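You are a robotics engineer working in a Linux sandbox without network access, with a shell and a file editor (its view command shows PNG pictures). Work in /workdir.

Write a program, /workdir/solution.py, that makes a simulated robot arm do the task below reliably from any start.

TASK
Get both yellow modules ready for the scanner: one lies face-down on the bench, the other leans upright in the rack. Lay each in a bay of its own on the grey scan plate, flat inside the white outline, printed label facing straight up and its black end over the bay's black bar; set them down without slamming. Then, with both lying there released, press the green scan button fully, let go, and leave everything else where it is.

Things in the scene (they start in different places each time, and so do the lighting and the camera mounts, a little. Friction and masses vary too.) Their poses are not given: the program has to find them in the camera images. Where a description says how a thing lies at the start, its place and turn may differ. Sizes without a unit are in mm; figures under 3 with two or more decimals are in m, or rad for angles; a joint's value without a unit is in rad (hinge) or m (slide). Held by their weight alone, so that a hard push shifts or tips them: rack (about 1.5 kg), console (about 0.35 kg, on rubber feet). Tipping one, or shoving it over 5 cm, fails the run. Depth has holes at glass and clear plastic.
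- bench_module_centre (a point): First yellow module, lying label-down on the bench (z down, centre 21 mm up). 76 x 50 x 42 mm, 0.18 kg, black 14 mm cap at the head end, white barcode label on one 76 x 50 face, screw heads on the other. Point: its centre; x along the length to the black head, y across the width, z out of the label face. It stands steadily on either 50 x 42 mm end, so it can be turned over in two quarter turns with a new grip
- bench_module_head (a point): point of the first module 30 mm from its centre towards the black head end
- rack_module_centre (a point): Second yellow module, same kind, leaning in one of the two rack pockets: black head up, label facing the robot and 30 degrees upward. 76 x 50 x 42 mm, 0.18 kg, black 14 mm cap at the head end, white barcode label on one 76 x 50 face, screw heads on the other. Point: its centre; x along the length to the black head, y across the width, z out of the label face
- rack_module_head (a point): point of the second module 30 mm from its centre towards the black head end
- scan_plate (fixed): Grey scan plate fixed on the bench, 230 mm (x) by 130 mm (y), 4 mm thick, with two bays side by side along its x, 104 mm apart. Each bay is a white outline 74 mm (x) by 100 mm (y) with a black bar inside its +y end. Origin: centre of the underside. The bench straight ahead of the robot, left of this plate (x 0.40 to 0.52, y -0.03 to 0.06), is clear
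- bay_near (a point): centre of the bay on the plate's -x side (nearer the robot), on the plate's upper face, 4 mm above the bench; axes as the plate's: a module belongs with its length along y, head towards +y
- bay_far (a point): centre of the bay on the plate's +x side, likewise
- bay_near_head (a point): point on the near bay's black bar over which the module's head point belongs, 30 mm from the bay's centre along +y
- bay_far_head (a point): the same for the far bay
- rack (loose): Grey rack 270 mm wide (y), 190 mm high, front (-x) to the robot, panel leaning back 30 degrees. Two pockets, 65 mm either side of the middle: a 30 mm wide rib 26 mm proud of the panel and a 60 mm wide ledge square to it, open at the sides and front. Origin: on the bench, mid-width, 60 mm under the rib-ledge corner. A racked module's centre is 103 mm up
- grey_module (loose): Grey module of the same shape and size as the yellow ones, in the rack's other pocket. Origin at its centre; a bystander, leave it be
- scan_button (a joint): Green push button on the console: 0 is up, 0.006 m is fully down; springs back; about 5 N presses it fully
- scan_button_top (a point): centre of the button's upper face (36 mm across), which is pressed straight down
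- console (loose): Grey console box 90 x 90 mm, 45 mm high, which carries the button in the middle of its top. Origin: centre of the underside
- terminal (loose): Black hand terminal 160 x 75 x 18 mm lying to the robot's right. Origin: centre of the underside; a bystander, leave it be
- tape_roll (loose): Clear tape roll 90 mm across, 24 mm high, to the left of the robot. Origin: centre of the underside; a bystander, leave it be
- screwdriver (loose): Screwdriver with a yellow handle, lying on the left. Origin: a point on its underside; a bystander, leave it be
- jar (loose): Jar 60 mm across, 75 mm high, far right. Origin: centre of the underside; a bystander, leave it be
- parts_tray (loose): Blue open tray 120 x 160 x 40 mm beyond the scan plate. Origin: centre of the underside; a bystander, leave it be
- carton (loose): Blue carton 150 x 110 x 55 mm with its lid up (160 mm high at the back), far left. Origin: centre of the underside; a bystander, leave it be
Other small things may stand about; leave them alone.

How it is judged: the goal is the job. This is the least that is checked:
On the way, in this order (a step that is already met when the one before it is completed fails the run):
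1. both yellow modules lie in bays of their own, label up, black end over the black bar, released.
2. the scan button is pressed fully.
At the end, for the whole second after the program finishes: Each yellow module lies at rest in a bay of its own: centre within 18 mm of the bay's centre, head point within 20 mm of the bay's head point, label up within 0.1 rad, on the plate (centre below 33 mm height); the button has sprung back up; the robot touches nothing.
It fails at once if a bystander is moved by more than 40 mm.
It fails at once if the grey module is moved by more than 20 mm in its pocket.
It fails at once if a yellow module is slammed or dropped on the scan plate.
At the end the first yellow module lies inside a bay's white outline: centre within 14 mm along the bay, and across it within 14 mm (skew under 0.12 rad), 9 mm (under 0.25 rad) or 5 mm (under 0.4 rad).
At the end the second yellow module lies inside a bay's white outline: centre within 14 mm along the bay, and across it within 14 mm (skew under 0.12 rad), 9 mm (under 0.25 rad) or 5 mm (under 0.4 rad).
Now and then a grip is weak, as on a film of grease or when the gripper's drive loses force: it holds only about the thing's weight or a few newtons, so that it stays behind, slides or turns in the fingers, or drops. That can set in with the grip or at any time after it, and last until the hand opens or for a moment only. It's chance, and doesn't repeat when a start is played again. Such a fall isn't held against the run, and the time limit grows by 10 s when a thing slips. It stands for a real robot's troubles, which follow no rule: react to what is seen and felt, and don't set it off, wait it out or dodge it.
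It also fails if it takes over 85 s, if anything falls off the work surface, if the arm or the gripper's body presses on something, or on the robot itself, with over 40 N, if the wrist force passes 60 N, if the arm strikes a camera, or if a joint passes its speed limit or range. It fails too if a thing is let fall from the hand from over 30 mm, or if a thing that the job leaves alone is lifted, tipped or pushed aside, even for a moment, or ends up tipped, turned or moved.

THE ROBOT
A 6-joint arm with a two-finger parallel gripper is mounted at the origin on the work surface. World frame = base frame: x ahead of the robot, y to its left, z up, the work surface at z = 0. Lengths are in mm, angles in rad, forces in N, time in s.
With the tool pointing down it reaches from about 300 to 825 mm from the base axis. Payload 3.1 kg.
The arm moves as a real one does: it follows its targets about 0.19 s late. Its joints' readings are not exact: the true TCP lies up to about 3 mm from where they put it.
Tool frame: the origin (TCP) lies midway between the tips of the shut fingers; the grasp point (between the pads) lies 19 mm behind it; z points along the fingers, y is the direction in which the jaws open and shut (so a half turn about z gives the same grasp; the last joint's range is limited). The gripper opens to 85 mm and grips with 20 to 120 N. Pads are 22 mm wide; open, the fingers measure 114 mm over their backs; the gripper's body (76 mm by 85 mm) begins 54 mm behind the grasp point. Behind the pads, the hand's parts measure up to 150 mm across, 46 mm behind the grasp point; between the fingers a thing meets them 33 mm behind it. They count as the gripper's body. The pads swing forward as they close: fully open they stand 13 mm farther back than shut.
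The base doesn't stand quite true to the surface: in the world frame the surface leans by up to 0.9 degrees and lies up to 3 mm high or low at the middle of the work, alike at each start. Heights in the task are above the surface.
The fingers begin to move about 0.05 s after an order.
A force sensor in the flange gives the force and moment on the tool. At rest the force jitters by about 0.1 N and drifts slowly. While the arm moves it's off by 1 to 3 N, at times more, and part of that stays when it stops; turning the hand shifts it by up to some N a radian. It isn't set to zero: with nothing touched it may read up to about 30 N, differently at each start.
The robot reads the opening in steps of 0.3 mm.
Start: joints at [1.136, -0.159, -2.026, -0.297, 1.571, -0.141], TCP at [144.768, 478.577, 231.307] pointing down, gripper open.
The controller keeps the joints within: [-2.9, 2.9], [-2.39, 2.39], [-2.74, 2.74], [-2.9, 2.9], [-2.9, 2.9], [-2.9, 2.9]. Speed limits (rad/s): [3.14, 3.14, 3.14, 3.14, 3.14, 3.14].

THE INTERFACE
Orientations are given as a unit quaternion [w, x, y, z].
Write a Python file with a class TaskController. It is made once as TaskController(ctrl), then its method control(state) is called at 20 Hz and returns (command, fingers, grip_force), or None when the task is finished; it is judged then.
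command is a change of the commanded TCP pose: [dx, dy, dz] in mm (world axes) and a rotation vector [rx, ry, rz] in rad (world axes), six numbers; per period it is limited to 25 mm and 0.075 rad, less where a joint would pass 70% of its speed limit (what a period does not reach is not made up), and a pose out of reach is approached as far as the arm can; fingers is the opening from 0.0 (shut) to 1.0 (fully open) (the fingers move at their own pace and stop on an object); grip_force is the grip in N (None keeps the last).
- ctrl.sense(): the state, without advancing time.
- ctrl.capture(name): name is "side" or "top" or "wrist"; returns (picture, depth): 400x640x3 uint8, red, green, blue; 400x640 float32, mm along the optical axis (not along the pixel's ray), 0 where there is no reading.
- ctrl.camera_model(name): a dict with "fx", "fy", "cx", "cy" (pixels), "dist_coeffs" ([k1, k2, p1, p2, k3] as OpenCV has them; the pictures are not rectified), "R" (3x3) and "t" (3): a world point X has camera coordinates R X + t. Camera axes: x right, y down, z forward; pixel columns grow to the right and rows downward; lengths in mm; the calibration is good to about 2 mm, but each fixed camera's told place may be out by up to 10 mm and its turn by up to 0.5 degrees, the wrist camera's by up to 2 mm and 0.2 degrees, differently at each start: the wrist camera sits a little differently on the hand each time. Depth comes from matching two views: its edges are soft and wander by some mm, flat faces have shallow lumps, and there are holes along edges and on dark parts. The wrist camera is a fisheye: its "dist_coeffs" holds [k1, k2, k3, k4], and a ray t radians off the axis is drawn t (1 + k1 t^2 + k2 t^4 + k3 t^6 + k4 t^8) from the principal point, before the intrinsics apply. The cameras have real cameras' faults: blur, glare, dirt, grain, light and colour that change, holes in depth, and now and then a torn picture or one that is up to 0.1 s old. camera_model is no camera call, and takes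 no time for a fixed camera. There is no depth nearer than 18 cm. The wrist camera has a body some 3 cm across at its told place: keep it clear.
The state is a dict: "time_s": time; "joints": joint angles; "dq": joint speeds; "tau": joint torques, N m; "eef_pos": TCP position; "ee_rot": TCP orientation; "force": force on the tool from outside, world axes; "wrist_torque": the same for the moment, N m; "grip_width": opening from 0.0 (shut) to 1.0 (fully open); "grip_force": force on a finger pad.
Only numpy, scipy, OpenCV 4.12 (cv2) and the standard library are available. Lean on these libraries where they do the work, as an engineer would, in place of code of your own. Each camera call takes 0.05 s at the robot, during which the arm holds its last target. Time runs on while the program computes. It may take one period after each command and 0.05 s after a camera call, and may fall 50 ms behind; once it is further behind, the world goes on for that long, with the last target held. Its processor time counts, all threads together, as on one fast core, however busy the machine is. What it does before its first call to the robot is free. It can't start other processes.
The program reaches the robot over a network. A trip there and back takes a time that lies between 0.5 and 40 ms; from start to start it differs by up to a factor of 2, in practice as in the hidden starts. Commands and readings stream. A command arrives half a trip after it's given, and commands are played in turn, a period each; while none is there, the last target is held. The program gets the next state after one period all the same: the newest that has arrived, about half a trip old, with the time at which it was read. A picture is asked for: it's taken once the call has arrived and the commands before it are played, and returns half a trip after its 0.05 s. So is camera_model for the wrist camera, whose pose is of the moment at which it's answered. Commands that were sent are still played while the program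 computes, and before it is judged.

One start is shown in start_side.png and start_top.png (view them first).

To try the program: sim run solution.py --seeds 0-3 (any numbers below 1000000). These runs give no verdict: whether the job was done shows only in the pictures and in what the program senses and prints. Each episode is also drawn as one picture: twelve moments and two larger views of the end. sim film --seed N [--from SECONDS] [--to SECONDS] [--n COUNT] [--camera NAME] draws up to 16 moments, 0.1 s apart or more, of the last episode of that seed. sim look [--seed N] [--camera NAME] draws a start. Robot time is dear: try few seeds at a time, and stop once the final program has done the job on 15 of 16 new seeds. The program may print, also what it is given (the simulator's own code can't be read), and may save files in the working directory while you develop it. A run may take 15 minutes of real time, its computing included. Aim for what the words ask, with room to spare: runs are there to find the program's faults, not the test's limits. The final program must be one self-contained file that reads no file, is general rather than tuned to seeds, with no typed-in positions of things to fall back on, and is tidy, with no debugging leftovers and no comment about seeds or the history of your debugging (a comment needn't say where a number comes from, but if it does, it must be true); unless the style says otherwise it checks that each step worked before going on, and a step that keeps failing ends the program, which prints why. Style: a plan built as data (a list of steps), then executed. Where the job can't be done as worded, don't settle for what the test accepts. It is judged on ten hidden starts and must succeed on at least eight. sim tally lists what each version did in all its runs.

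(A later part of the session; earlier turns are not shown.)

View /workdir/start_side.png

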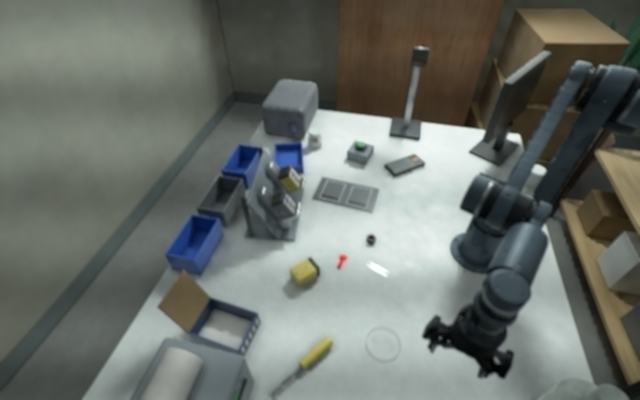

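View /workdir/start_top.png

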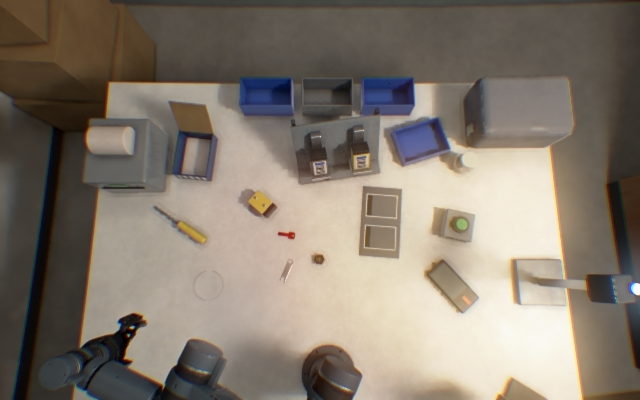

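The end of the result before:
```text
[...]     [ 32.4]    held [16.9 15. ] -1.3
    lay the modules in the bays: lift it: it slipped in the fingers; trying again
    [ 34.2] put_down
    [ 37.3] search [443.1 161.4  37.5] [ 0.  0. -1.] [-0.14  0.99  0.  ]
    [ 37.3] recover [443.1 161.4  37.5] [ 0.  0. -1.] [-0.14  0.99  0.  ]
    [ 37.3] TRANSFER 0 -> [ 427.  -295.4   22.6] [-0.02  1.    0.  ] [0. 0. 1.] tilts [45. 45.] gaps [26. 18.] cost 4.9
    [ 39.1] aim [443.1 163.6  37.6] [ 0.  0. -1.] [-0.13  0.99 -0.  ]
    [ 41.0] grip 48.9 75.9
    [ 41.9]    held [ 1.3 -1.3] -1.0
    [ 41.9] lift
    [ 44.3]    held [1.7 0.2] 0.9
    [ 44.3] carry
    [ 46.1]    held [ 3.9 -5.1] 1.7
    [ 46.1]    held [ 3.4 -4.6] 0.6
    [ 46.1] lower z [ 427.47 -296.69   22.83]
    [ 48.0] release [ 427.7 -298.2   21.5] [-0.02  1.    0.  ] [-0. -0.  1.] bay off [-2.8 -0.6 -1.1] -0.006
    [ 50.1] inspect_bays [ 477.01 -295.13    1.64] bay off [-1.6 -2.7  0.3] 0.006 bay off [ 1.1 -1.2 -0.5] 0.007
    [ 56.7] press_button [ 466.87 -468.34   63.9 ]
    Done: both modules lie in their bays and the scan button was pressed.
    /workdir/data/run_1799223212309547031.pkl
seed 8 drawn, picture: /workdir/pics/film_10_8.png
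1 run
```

```bash
cd /workdir; cat > dev/show.py <<'EOF'
import sys; sys.path.insert(0,'dev'); sys.path.insert(0,'.')
from t1 import *
def load(s):
    L,P,E=pickle.load(open(f'data/r{s}.pkl','rb')); lens={}
    for p in P:
        if p['name'] not in lens: lens[p['name']]=Lens(p['model'],p['name']=='wrist')
        c=np.linalg.inv(p['cam']); p['v']=View(p['im'],p['d'],{'R':c[:3,:3],'t':c[:3,3]},lens[p['name']])
    return L,P,E
def bench(p):
    b=Bench.__new__(Bench); b.plane=p['plane']; return b
def grid(ims,n,f):
    ims=ims+[ims[0]*0]*(-len(ims)%n); cv2.imwrite(f,np.vstack([np.hstack(ims[i:i+n]) for i in range(0,len(ims),n)]))
def plot(L,t0,t1,f='m2.png'):
    im=np.full((700,1800,3),255,'u1'); T=np.array([l[0]['time_s'] for l in L]); k=(T>=t0)&(T<=t1); x=(T[k]-t0)/(t1-t0)*1800
    F=np.array([l[0]['force'] for l in L]); F-=F[0]
    for v in range(-10,31,5): cv2.line(im,(0,550-v*14),(1800,550-v*14),(220,220,220)); cv2.putText(im,str(v),(0,550-v*14),0,.4,(0,0,0))
    for t in range(int(t0),int(t1)+1): u=int((t-t0)/(t1-t0)*1800); cv2.line(im,(u,0),(u,700),(235,235,235)); cv2.putText(im,str(t),(u,695),0,.35,(0,0,0))
    for y,c in((F[k,0]*14,(0,0,255)),(F[k,1]*14,(0,160,0)),(F[k,2]*14,(255,0,0)),(np.array([l[0]['grip_force'] for l in L])[k]*5,(0,160,255)),(np.array([l[0]['grip_width'] for l in L])[k]*85*5,(160,0,160)),(np.array([l[0]['eef_pos'][2] for l in L])[k]*2,(0,0,0))):
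        cv2.polylines(im,[np.c_[x,550-y].astype(np.int32)],False,c,1,cv2.LINE_AA)
    cv2.imwrite(f,im)
if __name__=='__main__':
    L,P,E=load(sys.argv[1]); t0,t1=map(float,sys.argv[2:4]) if len(sys.argv)>2 else (0,L[-1][0]['time_s'])
    ims=[]
    for p in P[1:]:
        if not t0<=p['t']<=t1: continue
        v=p['v']
        if p['hold'] is not None:
            h=fit_held_module(v,p['tool'],p['hold']); M=[p['tool']@h] if h is not None else []
        else: M=[m for c,m in find_modules(v,bench(p),p['mods'])] if p['plane'] is not None else []
        im=draw(v,M); cv2.putText(im,f"{p['t']:.1f} {p['step']}",(5,25),0,.9,(255,255,0),2); ims.append(cv2.resize(im,None,fx=.6,fy=.6,interpolation=cv2.INTER_AREA))
    grid(ims,5,'m.png'); plot(L,t0,t1)
EOF
python3 dev/show.py 8
```

View /workdir/m.png

View /workdir/m2.png

View /workdir/pics/film_10_8.png

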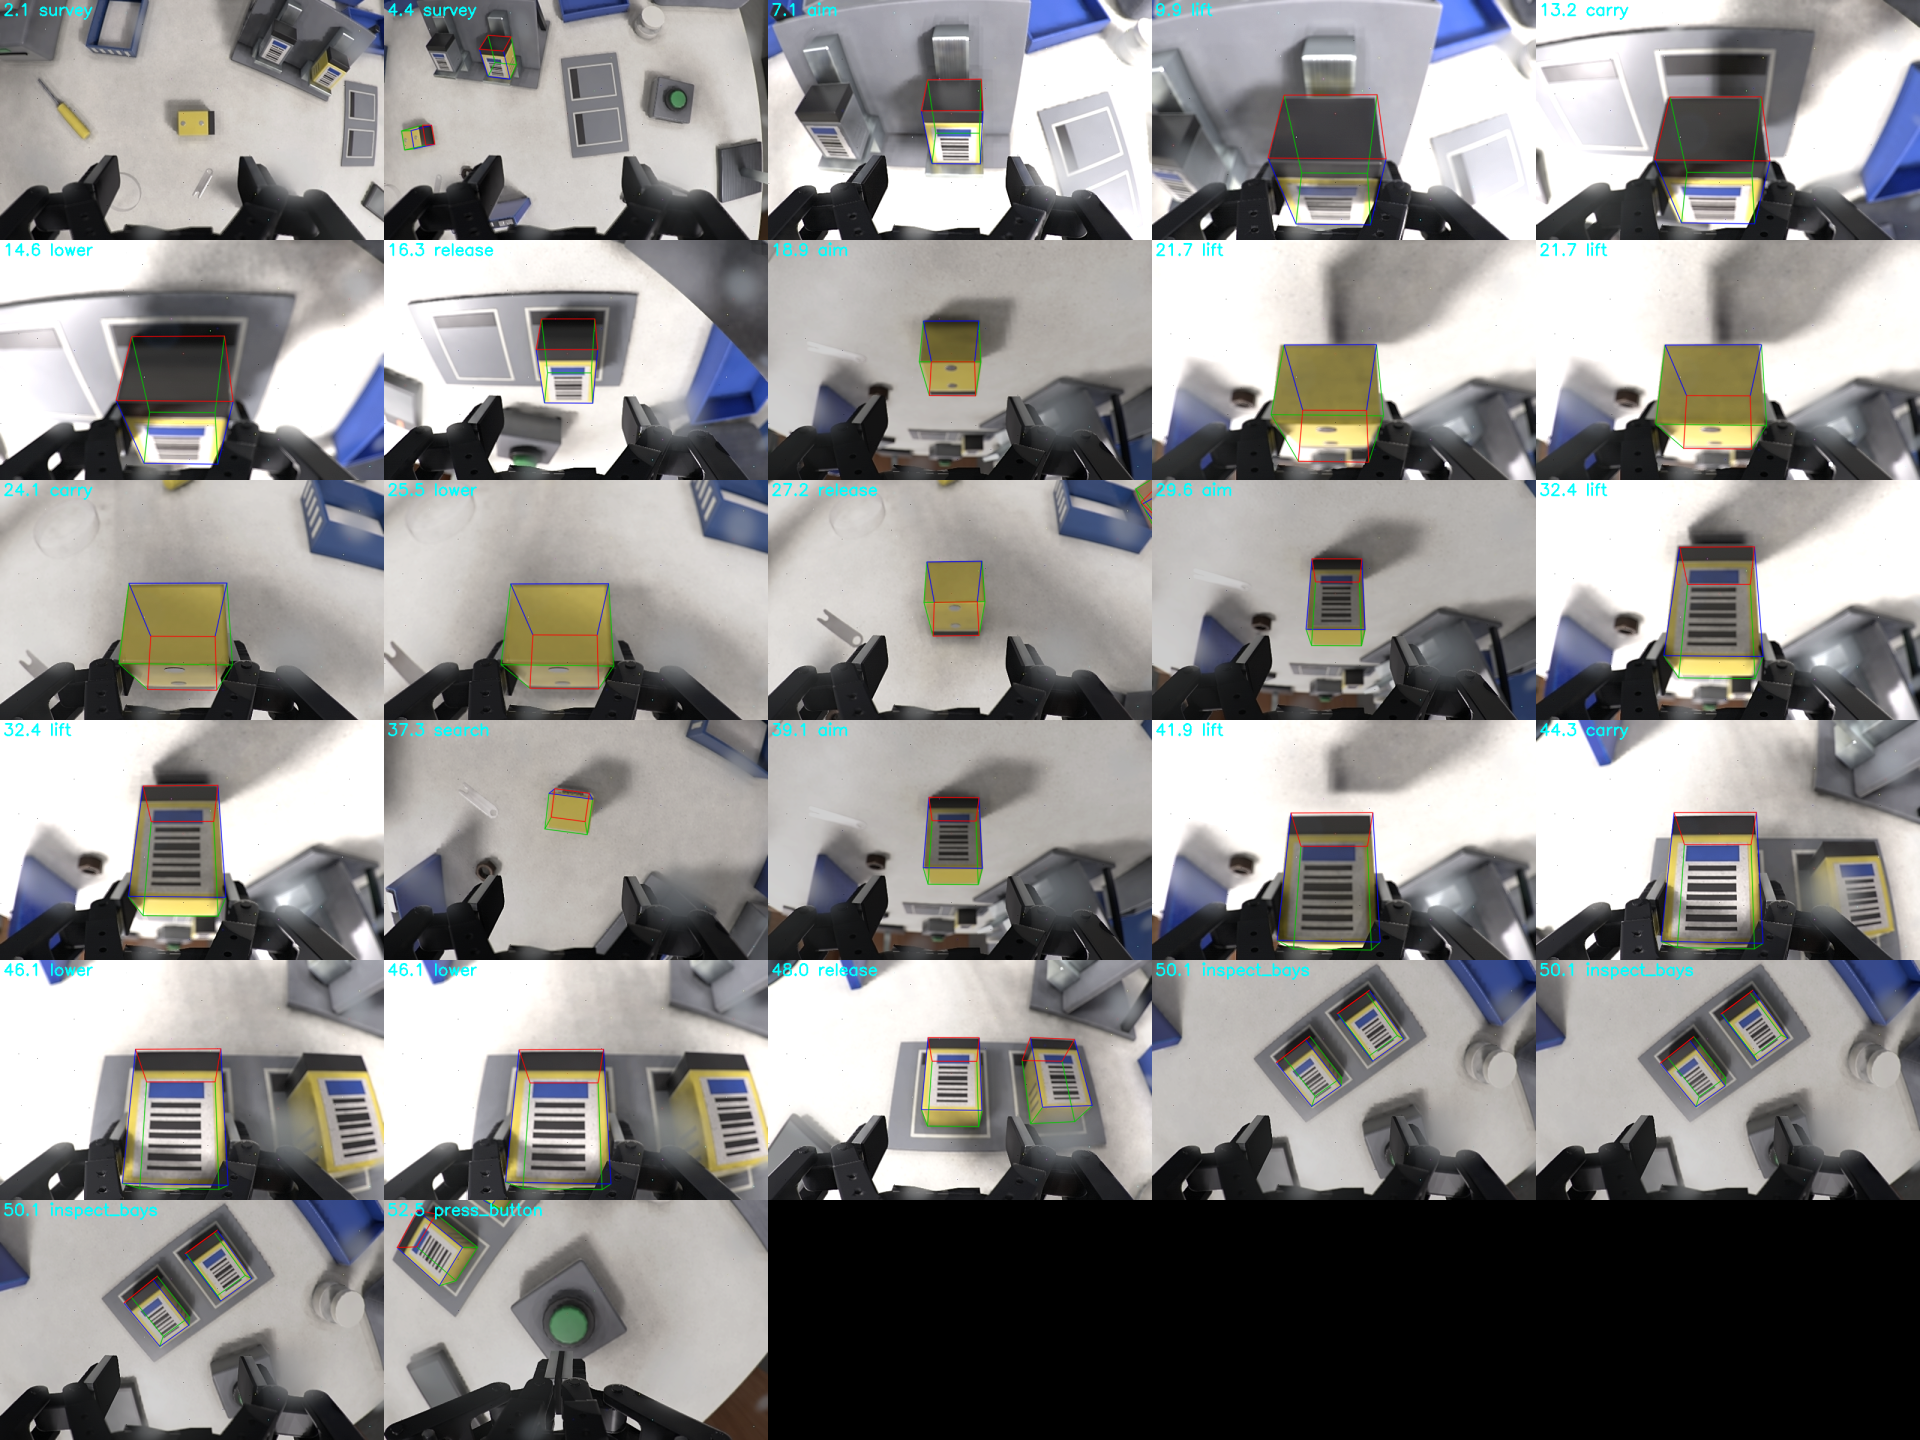

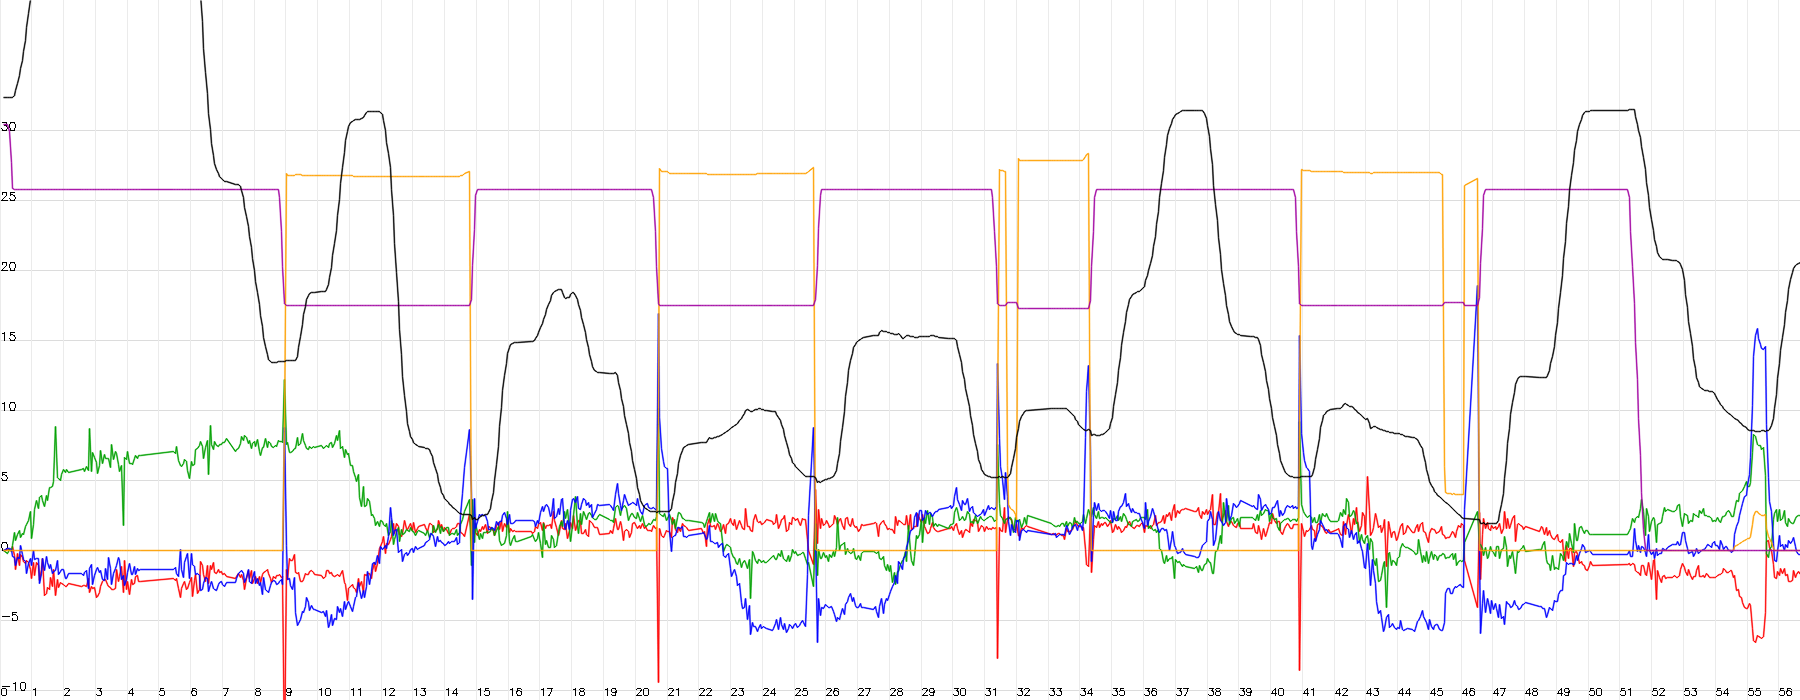

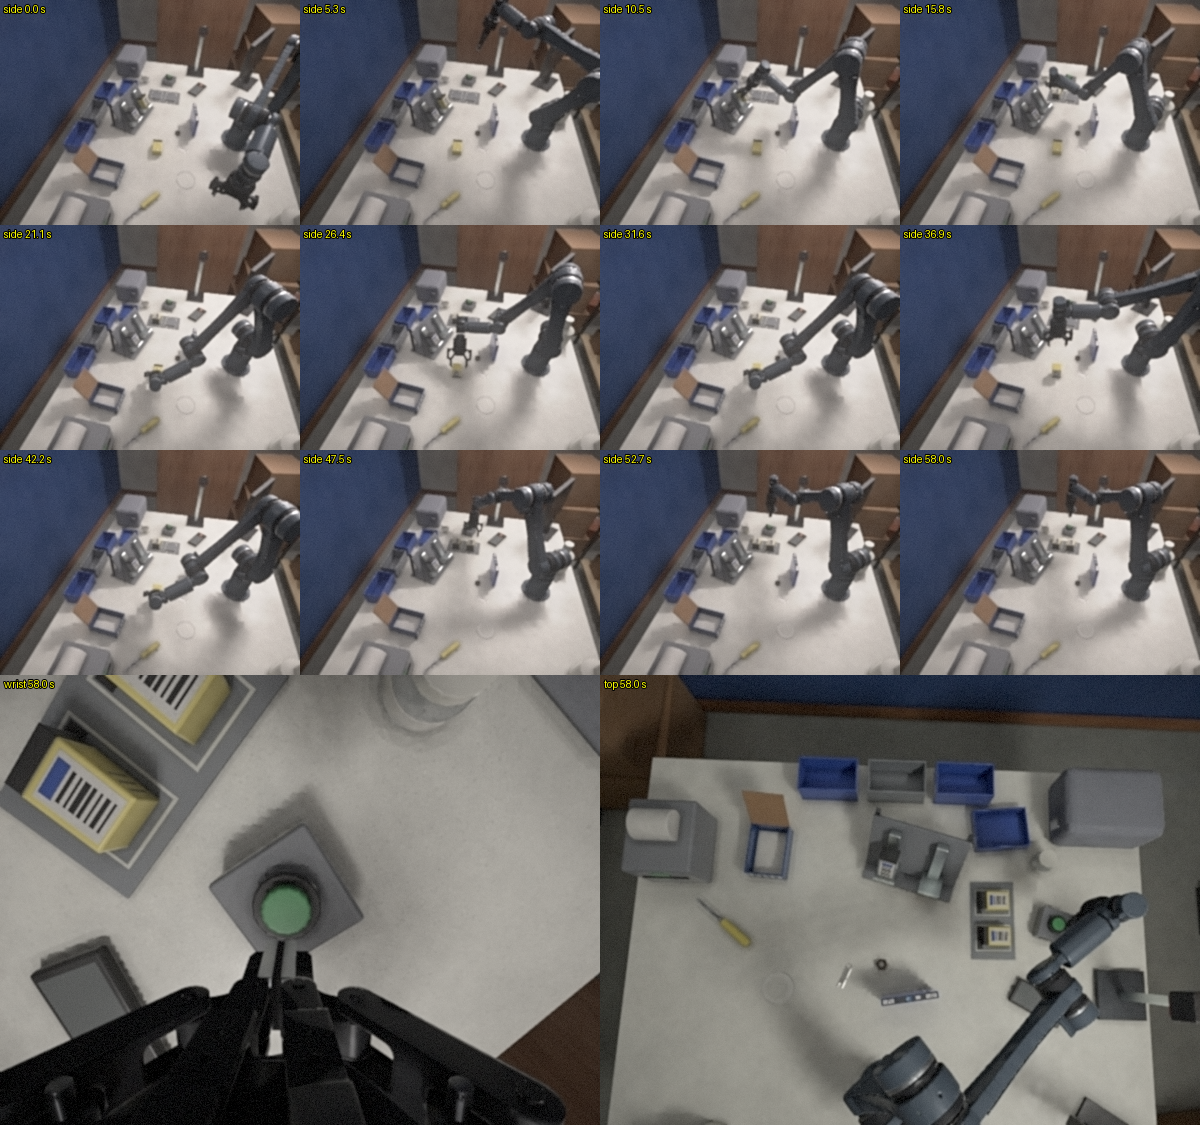

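```bash
cd /workdir; cat > dev/t5.py <<'EOF'
from t3 import *
from show import *
for s in (8,9,11,13,21,24,16):
    j=mk(s); H=j.obstacles.heights[24:42,116:156]
    print(H.max(0).round().astype(int)); print(' x',(np.array([np.flatnonzero(c>100).mean() if (c>100).any() else -24 for c in H.T])*5+230).astype(int)[3::3])
log,pics=pickle.load(open(glob.glob('data/ex_*')[0],'rb'))
W=[View(*p[1:4],Lens(p[3],True)) for p in pics if p[0]=='wrist']; b=Bench(W)
for v in W:
    P=v.points[v.solid]; P=P[(abs(P[:,0]-260)<50)&(abs(P[:,1]+40)<120)]; h=b.height(P); k=h>110
    if k.sum()>50: print(np.percentile(h[k],99.5),P[k].min(0),P[k].max(0))
L,P,E=load(8)
for l in L:
    t=l[0]['time_s']
    if 8.7<t<9.3 or 14.2<t<15.1 or 54.2<t<55.8: print(round(t,2),l[0]['force'].round(1),round(l[0]['eef_pos'][2],1),round(l[1][2,3],1),round(l[0]['grip_width']*85,1),round(l[0]['grip_force']))
EOF
export OPENBLAS_NUM_THREADS=1; python3 dev/t5.py
```

```text
seed 8 survey 0.01 0.79
[ 22  22  22 113 124 132 134 136 136 137 139 134 139 135 136 134 133 133 133 134 139 133 135 136 136 135 132 137 140 139 137 135 134 134  12   7   6  11   6
  11]
 x [262 265 265 262 257 252 255 252 247 245 242 110 110]
seed 9 survey 0.01 0.63
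[  4   3   5   4   3 132 138 136 140 141 135 133 134 136 135 135 102 107 134 136 136 137 137 136 137 136 138 139 137 137 140 136 132 132 132  14   9   7   7
   7]
 x [110 267 267 265 262 263 262 257 252 250 247 110 110]
seed 11 survey 0.01 0.51
[ 20  20  20 130 132 135 137 138 142 142 139 137 137 136 139 137 138 137 133 134 134 131 134 133 132 135 134 139 141 136 137 135 135 111  13  11  10   6   9
   4]
 x [260 262 260 257 252 250 250 255 250 247 245 110 110]
seed 13 survey 0.01 0.47
[ 15  18  18  14 106 139 138 137 138 136 134 134 134 137 133 135 139 136 135 134 139 136 133 134 134 133 137 138 138 134 138 132 121 121  26  26   9   7   9
   7]
 x [110 267 265 262 255 257 255 250 247 247 252 110 110]
seed 21 survey 0.01 0.64
[ 25  25  25 136 136 138 136 138 137 138 134 134 137 136 134 138 139 134 135 138 136 136 138 142 140 139 141 140 141 140 137 137 137  14  14  16   5   3   5
   4]
 x [262 265 262 260 260 257 252 255 255 255 110 110 110]
seed 24 survey 0.01 0.55
[ 13  13 114 134 134 141 141 142 135 140 138 137 132 136 134 135 133 135 135 134 136 137 138 136 136 138 140 139 140 137 137 137 136 136  18  15   8   6   8
   5]
 x [267 267 265 260 257 255 252 250 252 247 247 110 110]
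seed 16 survey 0.01 0.79
[  8   9   5   5 125 129 135 134 136 138 138 137 132 133 137 139 135 136 134 137 134 138 137 140 136 135 135 132 132 134 136 137 137 129  12   8   6   6   9
   6]
 x [110 267 257 255 255 252 252 250 247 245 242 110 110]
134.38172199550684 [ 269.57  -122.126  109.246] [278.858 -78.682 134.886]
140.71796461995058 [ 244.27  -119.667  109.254] [280.015  22.683 140.716]
8.71 [-1.9  7.6  3.5] 93.9 94.2 72.1 0
8.76 [-1.9  8.   3.6] 94.0 94.2 72.1 0
8.81 [-1.9  7.9  3.7] 94.1 94.2 70.6 0
8.86 [-2.   7.9  3.9] 94.2 94.2 63.8 0
8.91 [-2.   7.9  3.5] 94.2 94.2 56.7 0
8.96 [-14.7  12.3  14.7] 94.4 94.2 49.2 24
9.01 [-1.5  7.7  6.3] 94.6 94.2 48.9 75
9.06 [-2.2  7.8  3.9] 94.6 95.5 48.9 75
9.11 [-0.6  7.1  3.9] 94.6 98.1 48.9 75
9.16 [-0.8  7.1  3.4] 94.7 102.0 48.9 75
9.21 [-0.8  7.2  3.1] 94.7 107.2 48.9 75
9.26 [-0.4  7.4  4. ] 94.6 113.7 48.9 75
14.21 [1.4 1.4 6.5] 22.1 18.2 48.9 75
14.26 [1.5 1.4 6.5] 21.4 17.5 48.9 75
14.31 [1.5 1.3 6.6] 20.7 16.8 48.9 75
14.36 [1.6 1.6 6.8] 19.9 16.1 48.9 75
14.41 [1.8 1.2 6.3] 19.2 15.4 48.9 75
14.46 [1.8 1.5 6.5] 18.5 14.7 48.9 75
14.51 [1.2 2.  8.4] 18.0 14.0 48.9 75
14.56 [ 1.1  2.4 10. ] 18.0 13.3 48.9 75
14.61 [ 0.9  2.9 11.9] 17.9 17.9 48.9 75
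14.78 [ 2.5  3.8 14.6] 17.6 17.9 48.9 76
14.83 [ 0.7 -1.   9.8] 17.2 17.9 50.1 0
14.88 [2.3 3.8 2.4] 15.2 17.9 56.9 0
14.93 [1.7 0.7 9.6] 16.4 17.9 64.1 0
14.98 [1.2 2.1 7.5] 15.2 17.9 70.9 0
15.03 [1.  1.4 8. ] 15.2 17.9 72.1 0
15.08 [1.4 0.9 8.5] 16.0 17.9 72.1 0
54.22 [-1.7  2.6  6.3] 71.5 67.5 0.0 0
54.27 [-1.4  2.6  6. ] 70.7 66.8 0.0 0
54.32 [-1.5  2.7  6.2] 69.9 66.1 0.0 0
54.37 [-1.7  2.8  6.2] 69.2 65.4 0.0 0
54.42 [-1.7  3.   5.9] 68.5 64.7 0.0 0
54.47 [-1.6  2.8  5.9] 67.7 64.0 0.0 0
54.52 [-1.5  2.6  5.7] 67.0 63.3 0.0 0
54.57 [-2.1  2.6  5.9] 66.3 62.6 0.0 0
54.62 [-1.9  3.   7.1] 65.7 61.9 0.0 1
54.67 [-3.   3.7  7.6] 65.2 61.2 0.0 1
54.72 [-2.9  3.7  8. ] 64.5 60.5 0.0 1
54.77 [-3.4  4.2  8.4] 63.9 59.8 0.0 1
54.82 [-3.5  4.4  8.9] 63.2 59.1 0.0 1
54.87 [-3.9  4.4  9.3] 62.5 58.4 0.0 2
54.92 [-4.2  4.7  9.8] 61.8 57.7 0.0 2
54.97 [-4.3  5.1  9.9] 61.1 57.0 0.0 2
55.02 [-4.3  4.7 10.6] 60.4 56.3 0.0 2
55.07 [-3.9  4.7 11.4] 59.9 55.6 0.0 2
55.12 [-4.   5.  12.6] 59.7 54.9 0.0 3
55.17 [-5.7  7.2 16.3] 59.6 54.2 0.0 5
55.22 [-6.5  8.5 19.8] 59.5 59.5 0.0 7
55.27 [-6.7  8.3 21.3] 59.5 59.5 0.0 8
55.32 [-6.2  7.7 21.8] 59.5 59.5 0.0 8
55.37 [-6.2  7.6 21.1] 59.5 59.5 0.0 7
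55.42 [-6.4  7.7 20.6] 59.5 60.8 0.0 7
55.47 [-6.4  7.4 20.3] 59.5 63.4 0.0 7
55.52 [-6.2  7.5 20.3] 59.5 67.3 0.0 7
55.57 [-4.5  5.5 20.5] 59.5 72.5 0.0 7
55.62 [ 0.5 -0.  14.9] 59.6 79.0 0.0 4
55.67 [ 0.6 -0.3 11.1] 59.7 85.5 -0.0 3
55.72 [0.1 0.2 9.4] 60.3 92.0 -0.0 2
55.77 [-0.1  0.4  8.7] 62.5 98.5 0.0 2
```

```bash
cd /workdir; PYTHONPATH=dev python3 - <<'EOF'
from ed import *
# trajectories take coordinates
rep('''def trajectory(waypoints, speed):
    """Tool poses, one a period, that pass smoothly along the waypoints within the speed limits."""
    corners = np.array([tool_coords(tool) for tool in waypoints])
''','''def trajectory(corners, speed):
    """Tool poses, one a period, that pass smoothly along rows of tool coordinates within the speed limits."""
''')
rep("trajectory([self.target, tool], speed)","trajectory([tool_coords(self.target), tool_coords(tool)], speed)")
between('''    def path(self, start, end''','''            gaps = self.clearance(tools, modules, hold)''','''    def path(self, start, end, modules, hold=None):
        """The lowest trajectory from start to end that keeps clear."""
        ends = self.clearance(np.array([start, end]), modules, hold)
        best, best_gap = None, -np.inf
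        for corners in routes(tool_coords(start), tool_coords(end)):
            tools = trajectory(corners, FAST)
''')
rep('''class Obstacles:''','''def routes(start, end):
    """Ways from start to end, in tool coordinates: direct, upright, or over the clear area, ever higher."""
    yield start, end
    for height in (75, 110, 150, 200, 260, 330):
        first, last = (np.r_[corner[:2], max(corner[2], height), corner[3:]] for corner in (start, end))
        middle = (first + last) / 2
        upright = (1, 1, 1, 0.3, 0.3, 1)
        yield start, first, last, end
        yield start, first, middle * upright, last, end
        yield start, first, np.r_[CLEAR_MIDDLE, middle[2:]] * upright, last, end


class Obstacles:''')
# in-hand fit
rep('''    """Pose of the held module in the tool frame, starting from hold; None if it is not seen there.
''','''    """Pose of the held module in the tool frame: hold, unless another fits clearly better; None if none fits.
''')
rep('''    return moved(best.x) if best.fun < 0.45 else None
''','''    if best.fun > 0.45:
        return None
    near = min(cost(np.array(change)) for change in itertools.product((-2.5, 0, 2.5), repeat=3))
    return moved(best.x) if best.fun < near - 0.04 else hold
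''')
rep("FAST, APPROACH, LOWER, CREEP = 420.0, 130.0, 70.0, 14.0","FAST, APPROACH, LOWER, CREEP = 420.0, 140.0, 50.0, 14.0")
rep("TOUCH_FORCE, PRESS_FORCE, BUMP_FORCE = 4.0, 12.0, 16.0","TOUCH_FORCE, PRESS_FORCE, BUMP_FORCE = 3.5, 10.0, 18.0")
between('''    def descend(self''','''# ---------------------------------------------------------------- the job''','''    def descend(self, gap, overshoot, force, top_speed=LOWER, check=lambda: None):
        """Go down to a surface expected gap below, the last part at a creep. True if force was met."""
        start, readings = self.target, [self.force[2]]
        travelled = speed = 0.0
        while travelled < gap + overshoot:
            speed = min(speed + 20, top_speed, max(CREEP, 6 * (gap - 4 - travelled)))
            travelled += speed * PERIOD
            self.target = raised(start, -travelled)
            yield
            check()
            push = self.force[2] - np.median(readings)
            if push > force:
                self.target = raised(start, self.tool[2, 3] - start[2, 3])
                yield
                return True
            if push < 1.5:
                readings.append(self.force[2])
        return False

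    def set_fingers(self, opening, slowly_at=None):
        """Move the fingers, gently past the width slowly_at, and wait until they have stopped."""
        if slowly_at is not None:
            way = np.sign(opening - slowly_at)
            self.opening = slowly_at - 3 * way if way < 0 else slowly_at
            yield from self.wait(0.15 if way < 0 else 0)
            for _ in range(4):
                self.opening += 1.2 * way
                yield
        self.opening = opening
        yield from self.wait(0.1)
        for _ in range(20):
            before = self.width
            yield from self.wait(0.1)
            if abs(self.width - before) < 0.5:
                break


''')
rep('''    def follow(self, tools''','''    def stop(self):
        self.target = self.tool
        yield

    def follow(self, tools''')
rep('''                self.target = self.tool
                raise StepFailed("the hand''','''                yield from self.stop()
                raise StepFailed("the hand''')
rep('''    @property
    def force(self):''','''    @property
    def grips_firmly(self):
        return self.state["grip_force"] > GRIP_FORCE / 2

    @property
    def force(self):''')
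between('''    def observe(self''','''    def viewpoint''','''    def observe(self, anywhere=False):
        """Update the active module's pose from where the camera is; False if it is not seen."""
        for _ in range(2):
            fits = find_modules(self.robot.look(), self.bench, self.modules, None if anywhere else self.module[:3, 3])
            seen = [module for cost, module in sorted(fits, key=lambda fit: fit[0]) if cost < GOOD_FIT]
            moves = [difference(module, self.others[0]) for module in seen]
            if len(seen) > 1 or seen and moves[0][0] < 35:
                nearest = moves.index(min(moves))
                other = seen.pop(nearest)
                if anywhere and (moves[nearest][0] > 8 or moves[nearest][1] > 0.15):
                    self.modules[1 - self.active] = other
            if seen:
                self.modules[self.active] = seen[0]
                return True
        return False

''')
between('''    def aim(self, grip):''','''    # ---- the button''','''    def aim(self, grip):
        expected = self.module
        yield from self.travel(backed_off(expected @ grip, STANDOFF))
        if not self.observe():
            raise StepFailed("it is not to be seen")
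        distance, angle = difference(self.module, expected)
        tools = np.array([backed_off(self.module @ grip, gap) for gap in (0, STANDOFF / 2)])
        if distance > 15 or angle > 0.2 or self.obstacles.clearance(tools, self.others).min() < 0:
            raise Replan("a module does not lie as was thought")

    def reach(self, grip):
        tools = [self.robot.target, backed_off(self.module @ grip, 60), self.module @ grip]
        yield from self.robot.follow(trajectory([tool_coords(tool) for tool in tools], APPROACH), force_limit=10)

    def grip(self, grip):
        hold = np.linalg.inv(grip)
        yield from self.robot.set_fingers(0, slowly_at=gripped_width(hold))
        if abs(self.robot.width - gripped_width(hold)) > 4:
            raise StepFailed("it is not between the fingers")
        if not self.robot.grips_firmly:
            raise StepFailed("the grip is weak")
        self.hold = hold

    def check_width(self):
        if abs(self.robot.width - gripped_width(self.hold)) > 5:
            self.modules[self.active] = self.robot.tool @ self.hold
            self.hold = None
            raise StepFailed("it has slipped out of the fingers")

    def measure_slip(self):
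        """How far the module has slid and turned in the hand, by the wrist picture; updates the hold."""
        for _ in range(2):
            seen = fit_held_module(self.robot.look(), self.robot.tool, self.hold)
            if seen is self.hold:
                break
        if seen is None:
            raise StepFailed("it has moved out of sight in the fingers")
        slip, self.hold = difference(seen, self.hold), seen
        return slip

    def lift(self):
        yield from self.robot.move_straight(raised(self.robot.target, HOVER), APPROACH, check=self.check_width)
        slide, turned = self.measure_slip()
        if slide > 8 or turned > 0.2 or not self.robot.grips_firmly:
            raise StepFailed("it is slipping in the fingers")

    def carry(self, target):
        """Bring the module over its target, making up for a small slip on the way."""
        for _ in range(2):
            tool = target @ np.linalg.inv(self.hold)
            if self.obstacles.clearance(tool[None], self.others)[0] < 0:
                raise StepFailed("it cannot be set down there as it is held")
            yield from self.travel(raised(tool, HOVER))
            slide, turned = self.measure_slip()
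            if slide < 4 and turned < 0.08:
                return
            if slide > 18 or turned > 0.35:
                break
        raise StepFailed("it is slipping in the fingers")

    def lower(self, target):
        gap = (self.robot.target @ self.hold)[2, 3] - target[2, 3]
        touched = yield from self.robot.descend(gap, 9, TOUCH_FORCE, check=self.check_width)
        self.measure_slip()
        held = self.robot.tool @ self.hold
        if levelled(held)[1] > 0.2:
            raise StepFailed("it has turned in the fingers")
        if held[2, 3] - target[2, 3] > (9 if touched else 5):
            raise StepFailed("it has not reached the surface")

    def release(self):
        self.modules[self.active] = self.robot.tool @ self.hold
        self.hold = None
        yield from self.robot.set_fingers(OPENING, slowly_at=self.robot.width)
        yield from self.robot.move_straight(backed_off(self.robot.target, STANDOFF), 2 * APPROACH)
        if not self.observe():
            raise StepFailed("it is not where it was put")

    def inspect_bays(self):
        """Measure the plate and both modules afresh from above."""
        yield from self.travel(self.viewpoint(self.plate[:3, 3]))
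        plate = find_plate(self.robot.look(), self.bench, self.plate)
        self.plate = self.plate if plate is None else plate
        for self.active in range(2):
            if not self.observe():
                raise StepFailed("a module is missing from its bay")

    # ---- when something has gone wrong

    def rise(self):
        if self.robot.target[2, 3] < 200:
            yield from self.robot.move_straight(raised(self.robot.target, 70), APPROACH, force_limit=45)

    def recover(self):
        """Set down whatever is still in the hand, get clear, and find the module again."""
        yield from self.robot.settle()
        if self.hold is not None:
            yield from execute([Step("put the module down", self.put_down), Step("let go of it", self.release)])
        else:
            yield from self.robot.set_fingers(OPENING)
            yield from self.rise()
            yield from self.search()

    def put_down(self):
        """Put the module back if it has hardly left its place, or else on the handiest free spot."""
        self.check_width()
        held = self.robot.tool @ self.hold
        offset = held[:3, 3] - self.module[:3, 3]
        if np.linalg.norm(offset[:2]) < 12 and difference(held, self.module)[1] < 0.3:
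            gap = offset[2]
        else:
            target = plan_set_down(self.obstacles, self.robot.target, self.hold, self.module, self.plate, self.others)
            if target is None:
                raise JobFailed("There is nowhere to set down a module that has slipped.")
            if self.bench.height(held[:3, 3]) - half_height(held) < HOVER / 2:
                yield from self.robot.move_straight(raised(self.robot.target, HOVER), APPROACH)
            yield from self.travel(raised(target @ np.linalg.inv(self.hold), HOVER))
            gap = HOVER
        yield from self.robot.descend(gap, 5, TOUCH_FORCE, top_speed=2 * CREEP, check=self.check_width)

''')
rep('''            Step("grip it", partial(self.grip, transfer.grip)),
''','''            Step("reach round it", partial(self.reach, transfer.grip)),
            Step("grip it", partial(self.grip, transfer.grip), tries=2, recover=partial(self.robot.set_fingers, OPENING)),
''')
rep("partial(self.carry, transfer.target), tries=2)","partial(self.carry, transfer.target))")
rep('''def lies_in(''','''def gripped_width(hold):
    return 2 * np.abs(hold[1, :3]) @ HALF


def lies_in(''')
between('def clear_area_poses','def away_from','')
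between('def regrip_poses','''    poses = away_from(np.concatenate''','''def regrip_poses(bench, plate, module, others, rotations):
    """Where a module may wait for a new grip: the clear area, the plate, or the place where it lies now.

    Also returns each pose's cost: on the plate it had better not stand, for it could topple there.
    """
    clear_area = pose(position=bench.point(np.array(CLEAR_MIDDLE), 0))
    poses = [resting_poses(clear_area, CLEAR_HALF, [(0, 0), *itertools.product((-32, 32), (-17, 17))], rotations),
             resting_poses(plate, PLATE_HALF, [(x, 0) for x in BAY_OFFSETS], rotations)]
    if abs(module[2, 2]) > 0.999 and bench.height(module[:3, 3]) < HALF[2] + 4:
        under = pose(turn(np.arctan2(module[1, 0], module[0, 0]) * UP), module[:3, 3] - HALF[2] * UP)
        poses.append(resting_poses(under, HALF[:2] + 4, [(0, 0)], rotations))
''')
rep("regrip_poses(obstacles.bench, plate, module, others)","regrip_poses(obstacles.bench, plate, module, others, ON_END + ON_FACE[:2])")
between('def plan_set_down','''    if not len(rests):
        return None''','''def plan_set_down(obstacles, tool, hold, module, plate, others):
    """The handiest resting pose, off the plate if possible, for a module that has slipped; or None."""
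    rests, _ = regrip_poses(obstacles.bench, plate, module, others, ON_END + ON_FACE)
''')
rep("[:, 0] + 4 * righting\n","[:, 0] + 4 * righting + 10 * on_plate(plate, rests)\n")
between("    on_plate = (np.abs","\n\ndef plan_transfers","    return poses, 3.0 * (on_plate(plate, poses) & (half_height(poses) > HALF[1]))\n")
rep("def regrip_poses",'''def on_plate(plate, poses):
    return (np.abs(to_local(plate, poses[:, :3, 3])[:, :2]) < PLATE_HALF).all(1)


def regrip_poses''')
between('''        pressed = yield from''','''

class TaskController''','''        pressed = yield from self.robot.descend(15, BUTTON_TRAVEL + 12, PRESS_FORCE)
        yield from self.robot.wait(0.15)
        depth = button[2] - self.robot.tool[2, 3]
        yield from self.robot.move_straight(tool, APPROACH, force_limit=45)
        if not pressed or abs(depth - BUTTON_TRAVEL) > 6:
            raise StepFailed("the button did not go down to its stop")
''')
save()
EOF
python3 - <<'EOF'
s=open('/workdir/dev/hooks.py').read()
s=s.replace("    else: say('   held',","    elif r is not hold: say('   held',").replace("_wrap('lift'); _wrap('carry')","_wrap('lift'); _wrap('carry'); _wrap('reach')")
s=s.replace("        r=yield from f(self,*a,**k)\n        say(","        r=yield from f(self,*a,**k)\n        if name not in('lift','carry','reach','grip'): say(")
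s=s.replace("            MODELS['saved']=1\n","""            MODELS['saved']=1
            if r is None: s.robot.look('top'); s.robot.look('wrist')
            G=np.array([(l[0]['time_s'],l[0]['grip_force'],l[0]['grip_width']*85,l[2]) for l in LOG]); w=(G[:,3]==0)&(G[:,2]>38)&(G[:,2]<51)&(G[:,1]<40)
            w&=np.roll(w,1); print('weak at',G[w&~np.roll(w,1),0],'until',G[w&~np.roll(w,-1),0])
""")
open('/workdir/dev/hooks.py','w').write(s)
EOF
export OPENBLAS_NUM_THREADS=1; python3 dev/t3.py
```

```text
seed 8 survey 0.01 0.89
  m1 [ 585. -108.  100.] -> [ 531. -292.   23.] x=[-0.  1.  0.] cost 6.5 | tilt 28 az 166 cam up | tilt 30 az 91 cam dn | gaps [ 9. 11.] T 1.3 2.35 zmax 409 150 cpu 0.26 0.01
  m0 [441. 163.  20.] -> [441. 163.  37.] x=[-0.  0. -1.] cost 20.8 | tilt 45 az 96 cam dn | tilt 45 az -84 cam up | gaps [18. 26.] T 1.7 1.7 zmax 103 71 cpu 0.13 0.01
  m0 [441. 163.  37.] -> [ 427. -295.   23.] x=[-0.  1.  0.] cost 5.6 | tilt 45 az 96 cam dn | tilt 45 az -89 cam up | gaps [26. 19.] T 1.7 1.8 zmax 106 71 cpu 0.00 0.00
seed 9 survey 0.01 0.74
  m1 [586. -95. 102.] -> [ 417. -302.   24.] x=[0.6 0.8 0. ] cost 16.1 | tilt 24 az 179 cam up | tilt 35 az 52 cam dn | gaps [24. 22.] T 1.25 1.8 zmax 409 150 cpu 0.25 0.02
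  m1 [ 417. -302.   24.] -> [ 417. -302.   24.] x=[-0.1  1.   0. ] cost 1.3 | tilt 10 az 52 cam dn | tilt 10 az 97 cam dn | gaps [23. 23.] T 0.85 1.1 zmax 115 51 cpu 0.14 0.00
  m0 [468. 339.  23.] -> [468. 339.  40.] x=[-0.  0. -1.] cost 21.7 | tilt 45 az 102 cam dn | tilt 45 az -63 cam up | gaps [19. 26.] T 2.2 1.7 zmax 115 74 cpu 0.14 0.00
  m0 [468. 339.  40.] -> [ 521. -289.   24.] x=[-0.1  1.   0. ] cost 5.5 | tilt 45 az 117 cam dn | tilt 45 az -83 cam up | gaps [26. 19.] T 1.7 2.5 zmax 110 150 cpu 0.01 0.01
seed 11 survey 0.01 0.57
  m1 [554. 100. 103.] -> [ 542. -322.   24.] x=[0.2 1.  0. ] cost 6.9 | tilt 28 az -178 cam up | tilt 30 az 80 cam dn | gaps [ 7. 22.] T 1.55 2.6 zmax 409 260 cpu 0.26 0.02
  m0 [360. 281.  23.] -> [360. 281.  40.] x=[-0.  0. -1.] cost 22.0 | tilt 45 az 94 cam dn | tilt 45 az -56 cam up | gaps [18. 26.] T 2.55 1.75 zmax 200 73 cpu 0.10 0.02
  m0 [360. 281.  40.] -> [ 440. -305.   24.] x=[0.2 1.  0. ] cost 6.4 | tilt 45 az 124 cam dn | tilt 45 az -100 cam up | gaps [26. 14.] T 1.7 2.35 zmax 109 150 cpu 0.01 0.02
seed 13 survey 0.01 0.52
  m1 [570. 222. 104.] -> [ 565. -110.   24.] x=[-0.1  1.   0. ] cost 5.2 | tilt 39 az 175 cam up | tilt 20 az 98 cam dn | gaps [16. 14.] T 1.8 2.55 zmax 409 200 cpu 0.14 0.02
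  m0 [403. 383.  22.] -> [403. 383.  39.] x=[-0.  0. -1.] cost 21.2 | tilt 40 az 72 cam dn | tilt 50 az -48 cam up | gaps [19. 26.] T 2.15 1.9 zmax 150 72 cpu 0.11 0.02
  m0 [403. 383.  39.] -> [668. -96.  24.] x=[-0.1  1.   0. ] cost 5.4 | tilt 45 az 132 cam dn | tilt 45 az -82 cam up | gaps [26. 19.] T 1.75 2.5 zmax 108 150 cpu 0.01 0.02
seed 21 survey 0.01 0.71
  m1 [531. -62. 101.] -> [ 448. -315.   22.] x=[0.4 0.9 0. ] cost 4.5 | tilt 24 az 171 cam up | tilt 35 az 64 cam dn | gaps [23. 16.] T 1.25 2.0 zmax 409 150 cpu 0.16 0.01
  m0 [524. 303.  20.] -> [ 354. -270.   39.] x=[0. 0. 1.] cost 23.9 | tilt 40 az -92 cam up | tilt 50 az 49 cam dn | gaps [18. 22.] T 2.0 2.4 zmax 150 150 cpu 0.11 0.02
  m0 [ 354. -270.   39.] -> [ 354. -270.   22.] x=[0.4 0.9 0. ] cost 5.8 | tilt 60 az -131 cam dn | tilt 30 az 64 cam up | gaps [19. 18.] T 3.25 1.7 zmax 101 71 cpu 0.00 0.00
seed 24 survey 0.01 0.61
  m1 [639.  79. 103.] -> [617. -96.  25.] x=[-0.2  1.   0. ] cost 5.5 | tilt 34 az 174 cam up | tilt 25 az 100 cam dn | gaps [ 9. 20.] T 1.6 2.3 zmax 409 150 cpu 0.20 0.02
  m0 [526. 186.  22.] -> [492.  32.  39.] x=[ 0.  0. -1.] cost 20.4 | tilt 50 az 96 cam dn | tilt 40 az -90 cam up | gaps [12. 26.] T 1.55 1.7 zmax 108 73 cpu 0.16 0.01
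  m0 [492.  32.  39.] -> [ 515. -115.   25.] x=[-0.2  1.   0. ] cost 4.7 | tilt 45 az 90 cam dn | tilt 45 az -80 cam up | gaps [22. 19.] T 1.6 1.7 zmax 114 72 cpu 0.01 0.00
27 pop from empty list
seed 16 survey 0.01 0.89
  m1 [569. -40. 101.] -> [ 464. -283.   22.] x=[0.4 0.9 0. ] cost 17.9 | tilt 29 az 177 cam up | tilt 30 az 69 cam dn | gaps [ 7. 22.] T 1.35 2.15 zmax 409 150 cpu 0.49 0.02
  m1 [ 464. -283.   22.] -> [ 464. -283.   22.] x=[0.1 1.  0. ] cost 0.7 | tilt 15 az 69 cam dn | tilt 15 az 84 cam dn | gaps [23. 23.] T 0.7 0.7 zmax 111 50 cpu 0.29 0.00
  m0 [455.  77.  19.] -> [ 360. -273.   22.] x=[-0.8 -0.6  0. ] cost 33.9 | tilt 10 az -114 cam up | tilt 10 az -141 cam up | gaps [19. 22.] T 1.3 1.4 zmax 111 49 cpu 0.29 0.01
  m0 [ 360. -273.   22.] -> [428.  -2.  36.] x=[ 0.  0. -1.] cost 20.0 | tilt 35 az 39 cam dn | tilt 55 az -105 cam up | gaps [17. 26.] T 1.1 1.75 zmax 113 68 cpu 0.13 0.01
  m0 [428.  -2.  36.] -> [ 360. -273.   22.] x=[0.1 1.  0. ] cost 5.5 | tilt 45 az 75 cam dn | tilt 45 az -96 cam up | gaps [24. 19.] T 1.8 1.7 zmax 105 70 cpu 0.01 0.01
```

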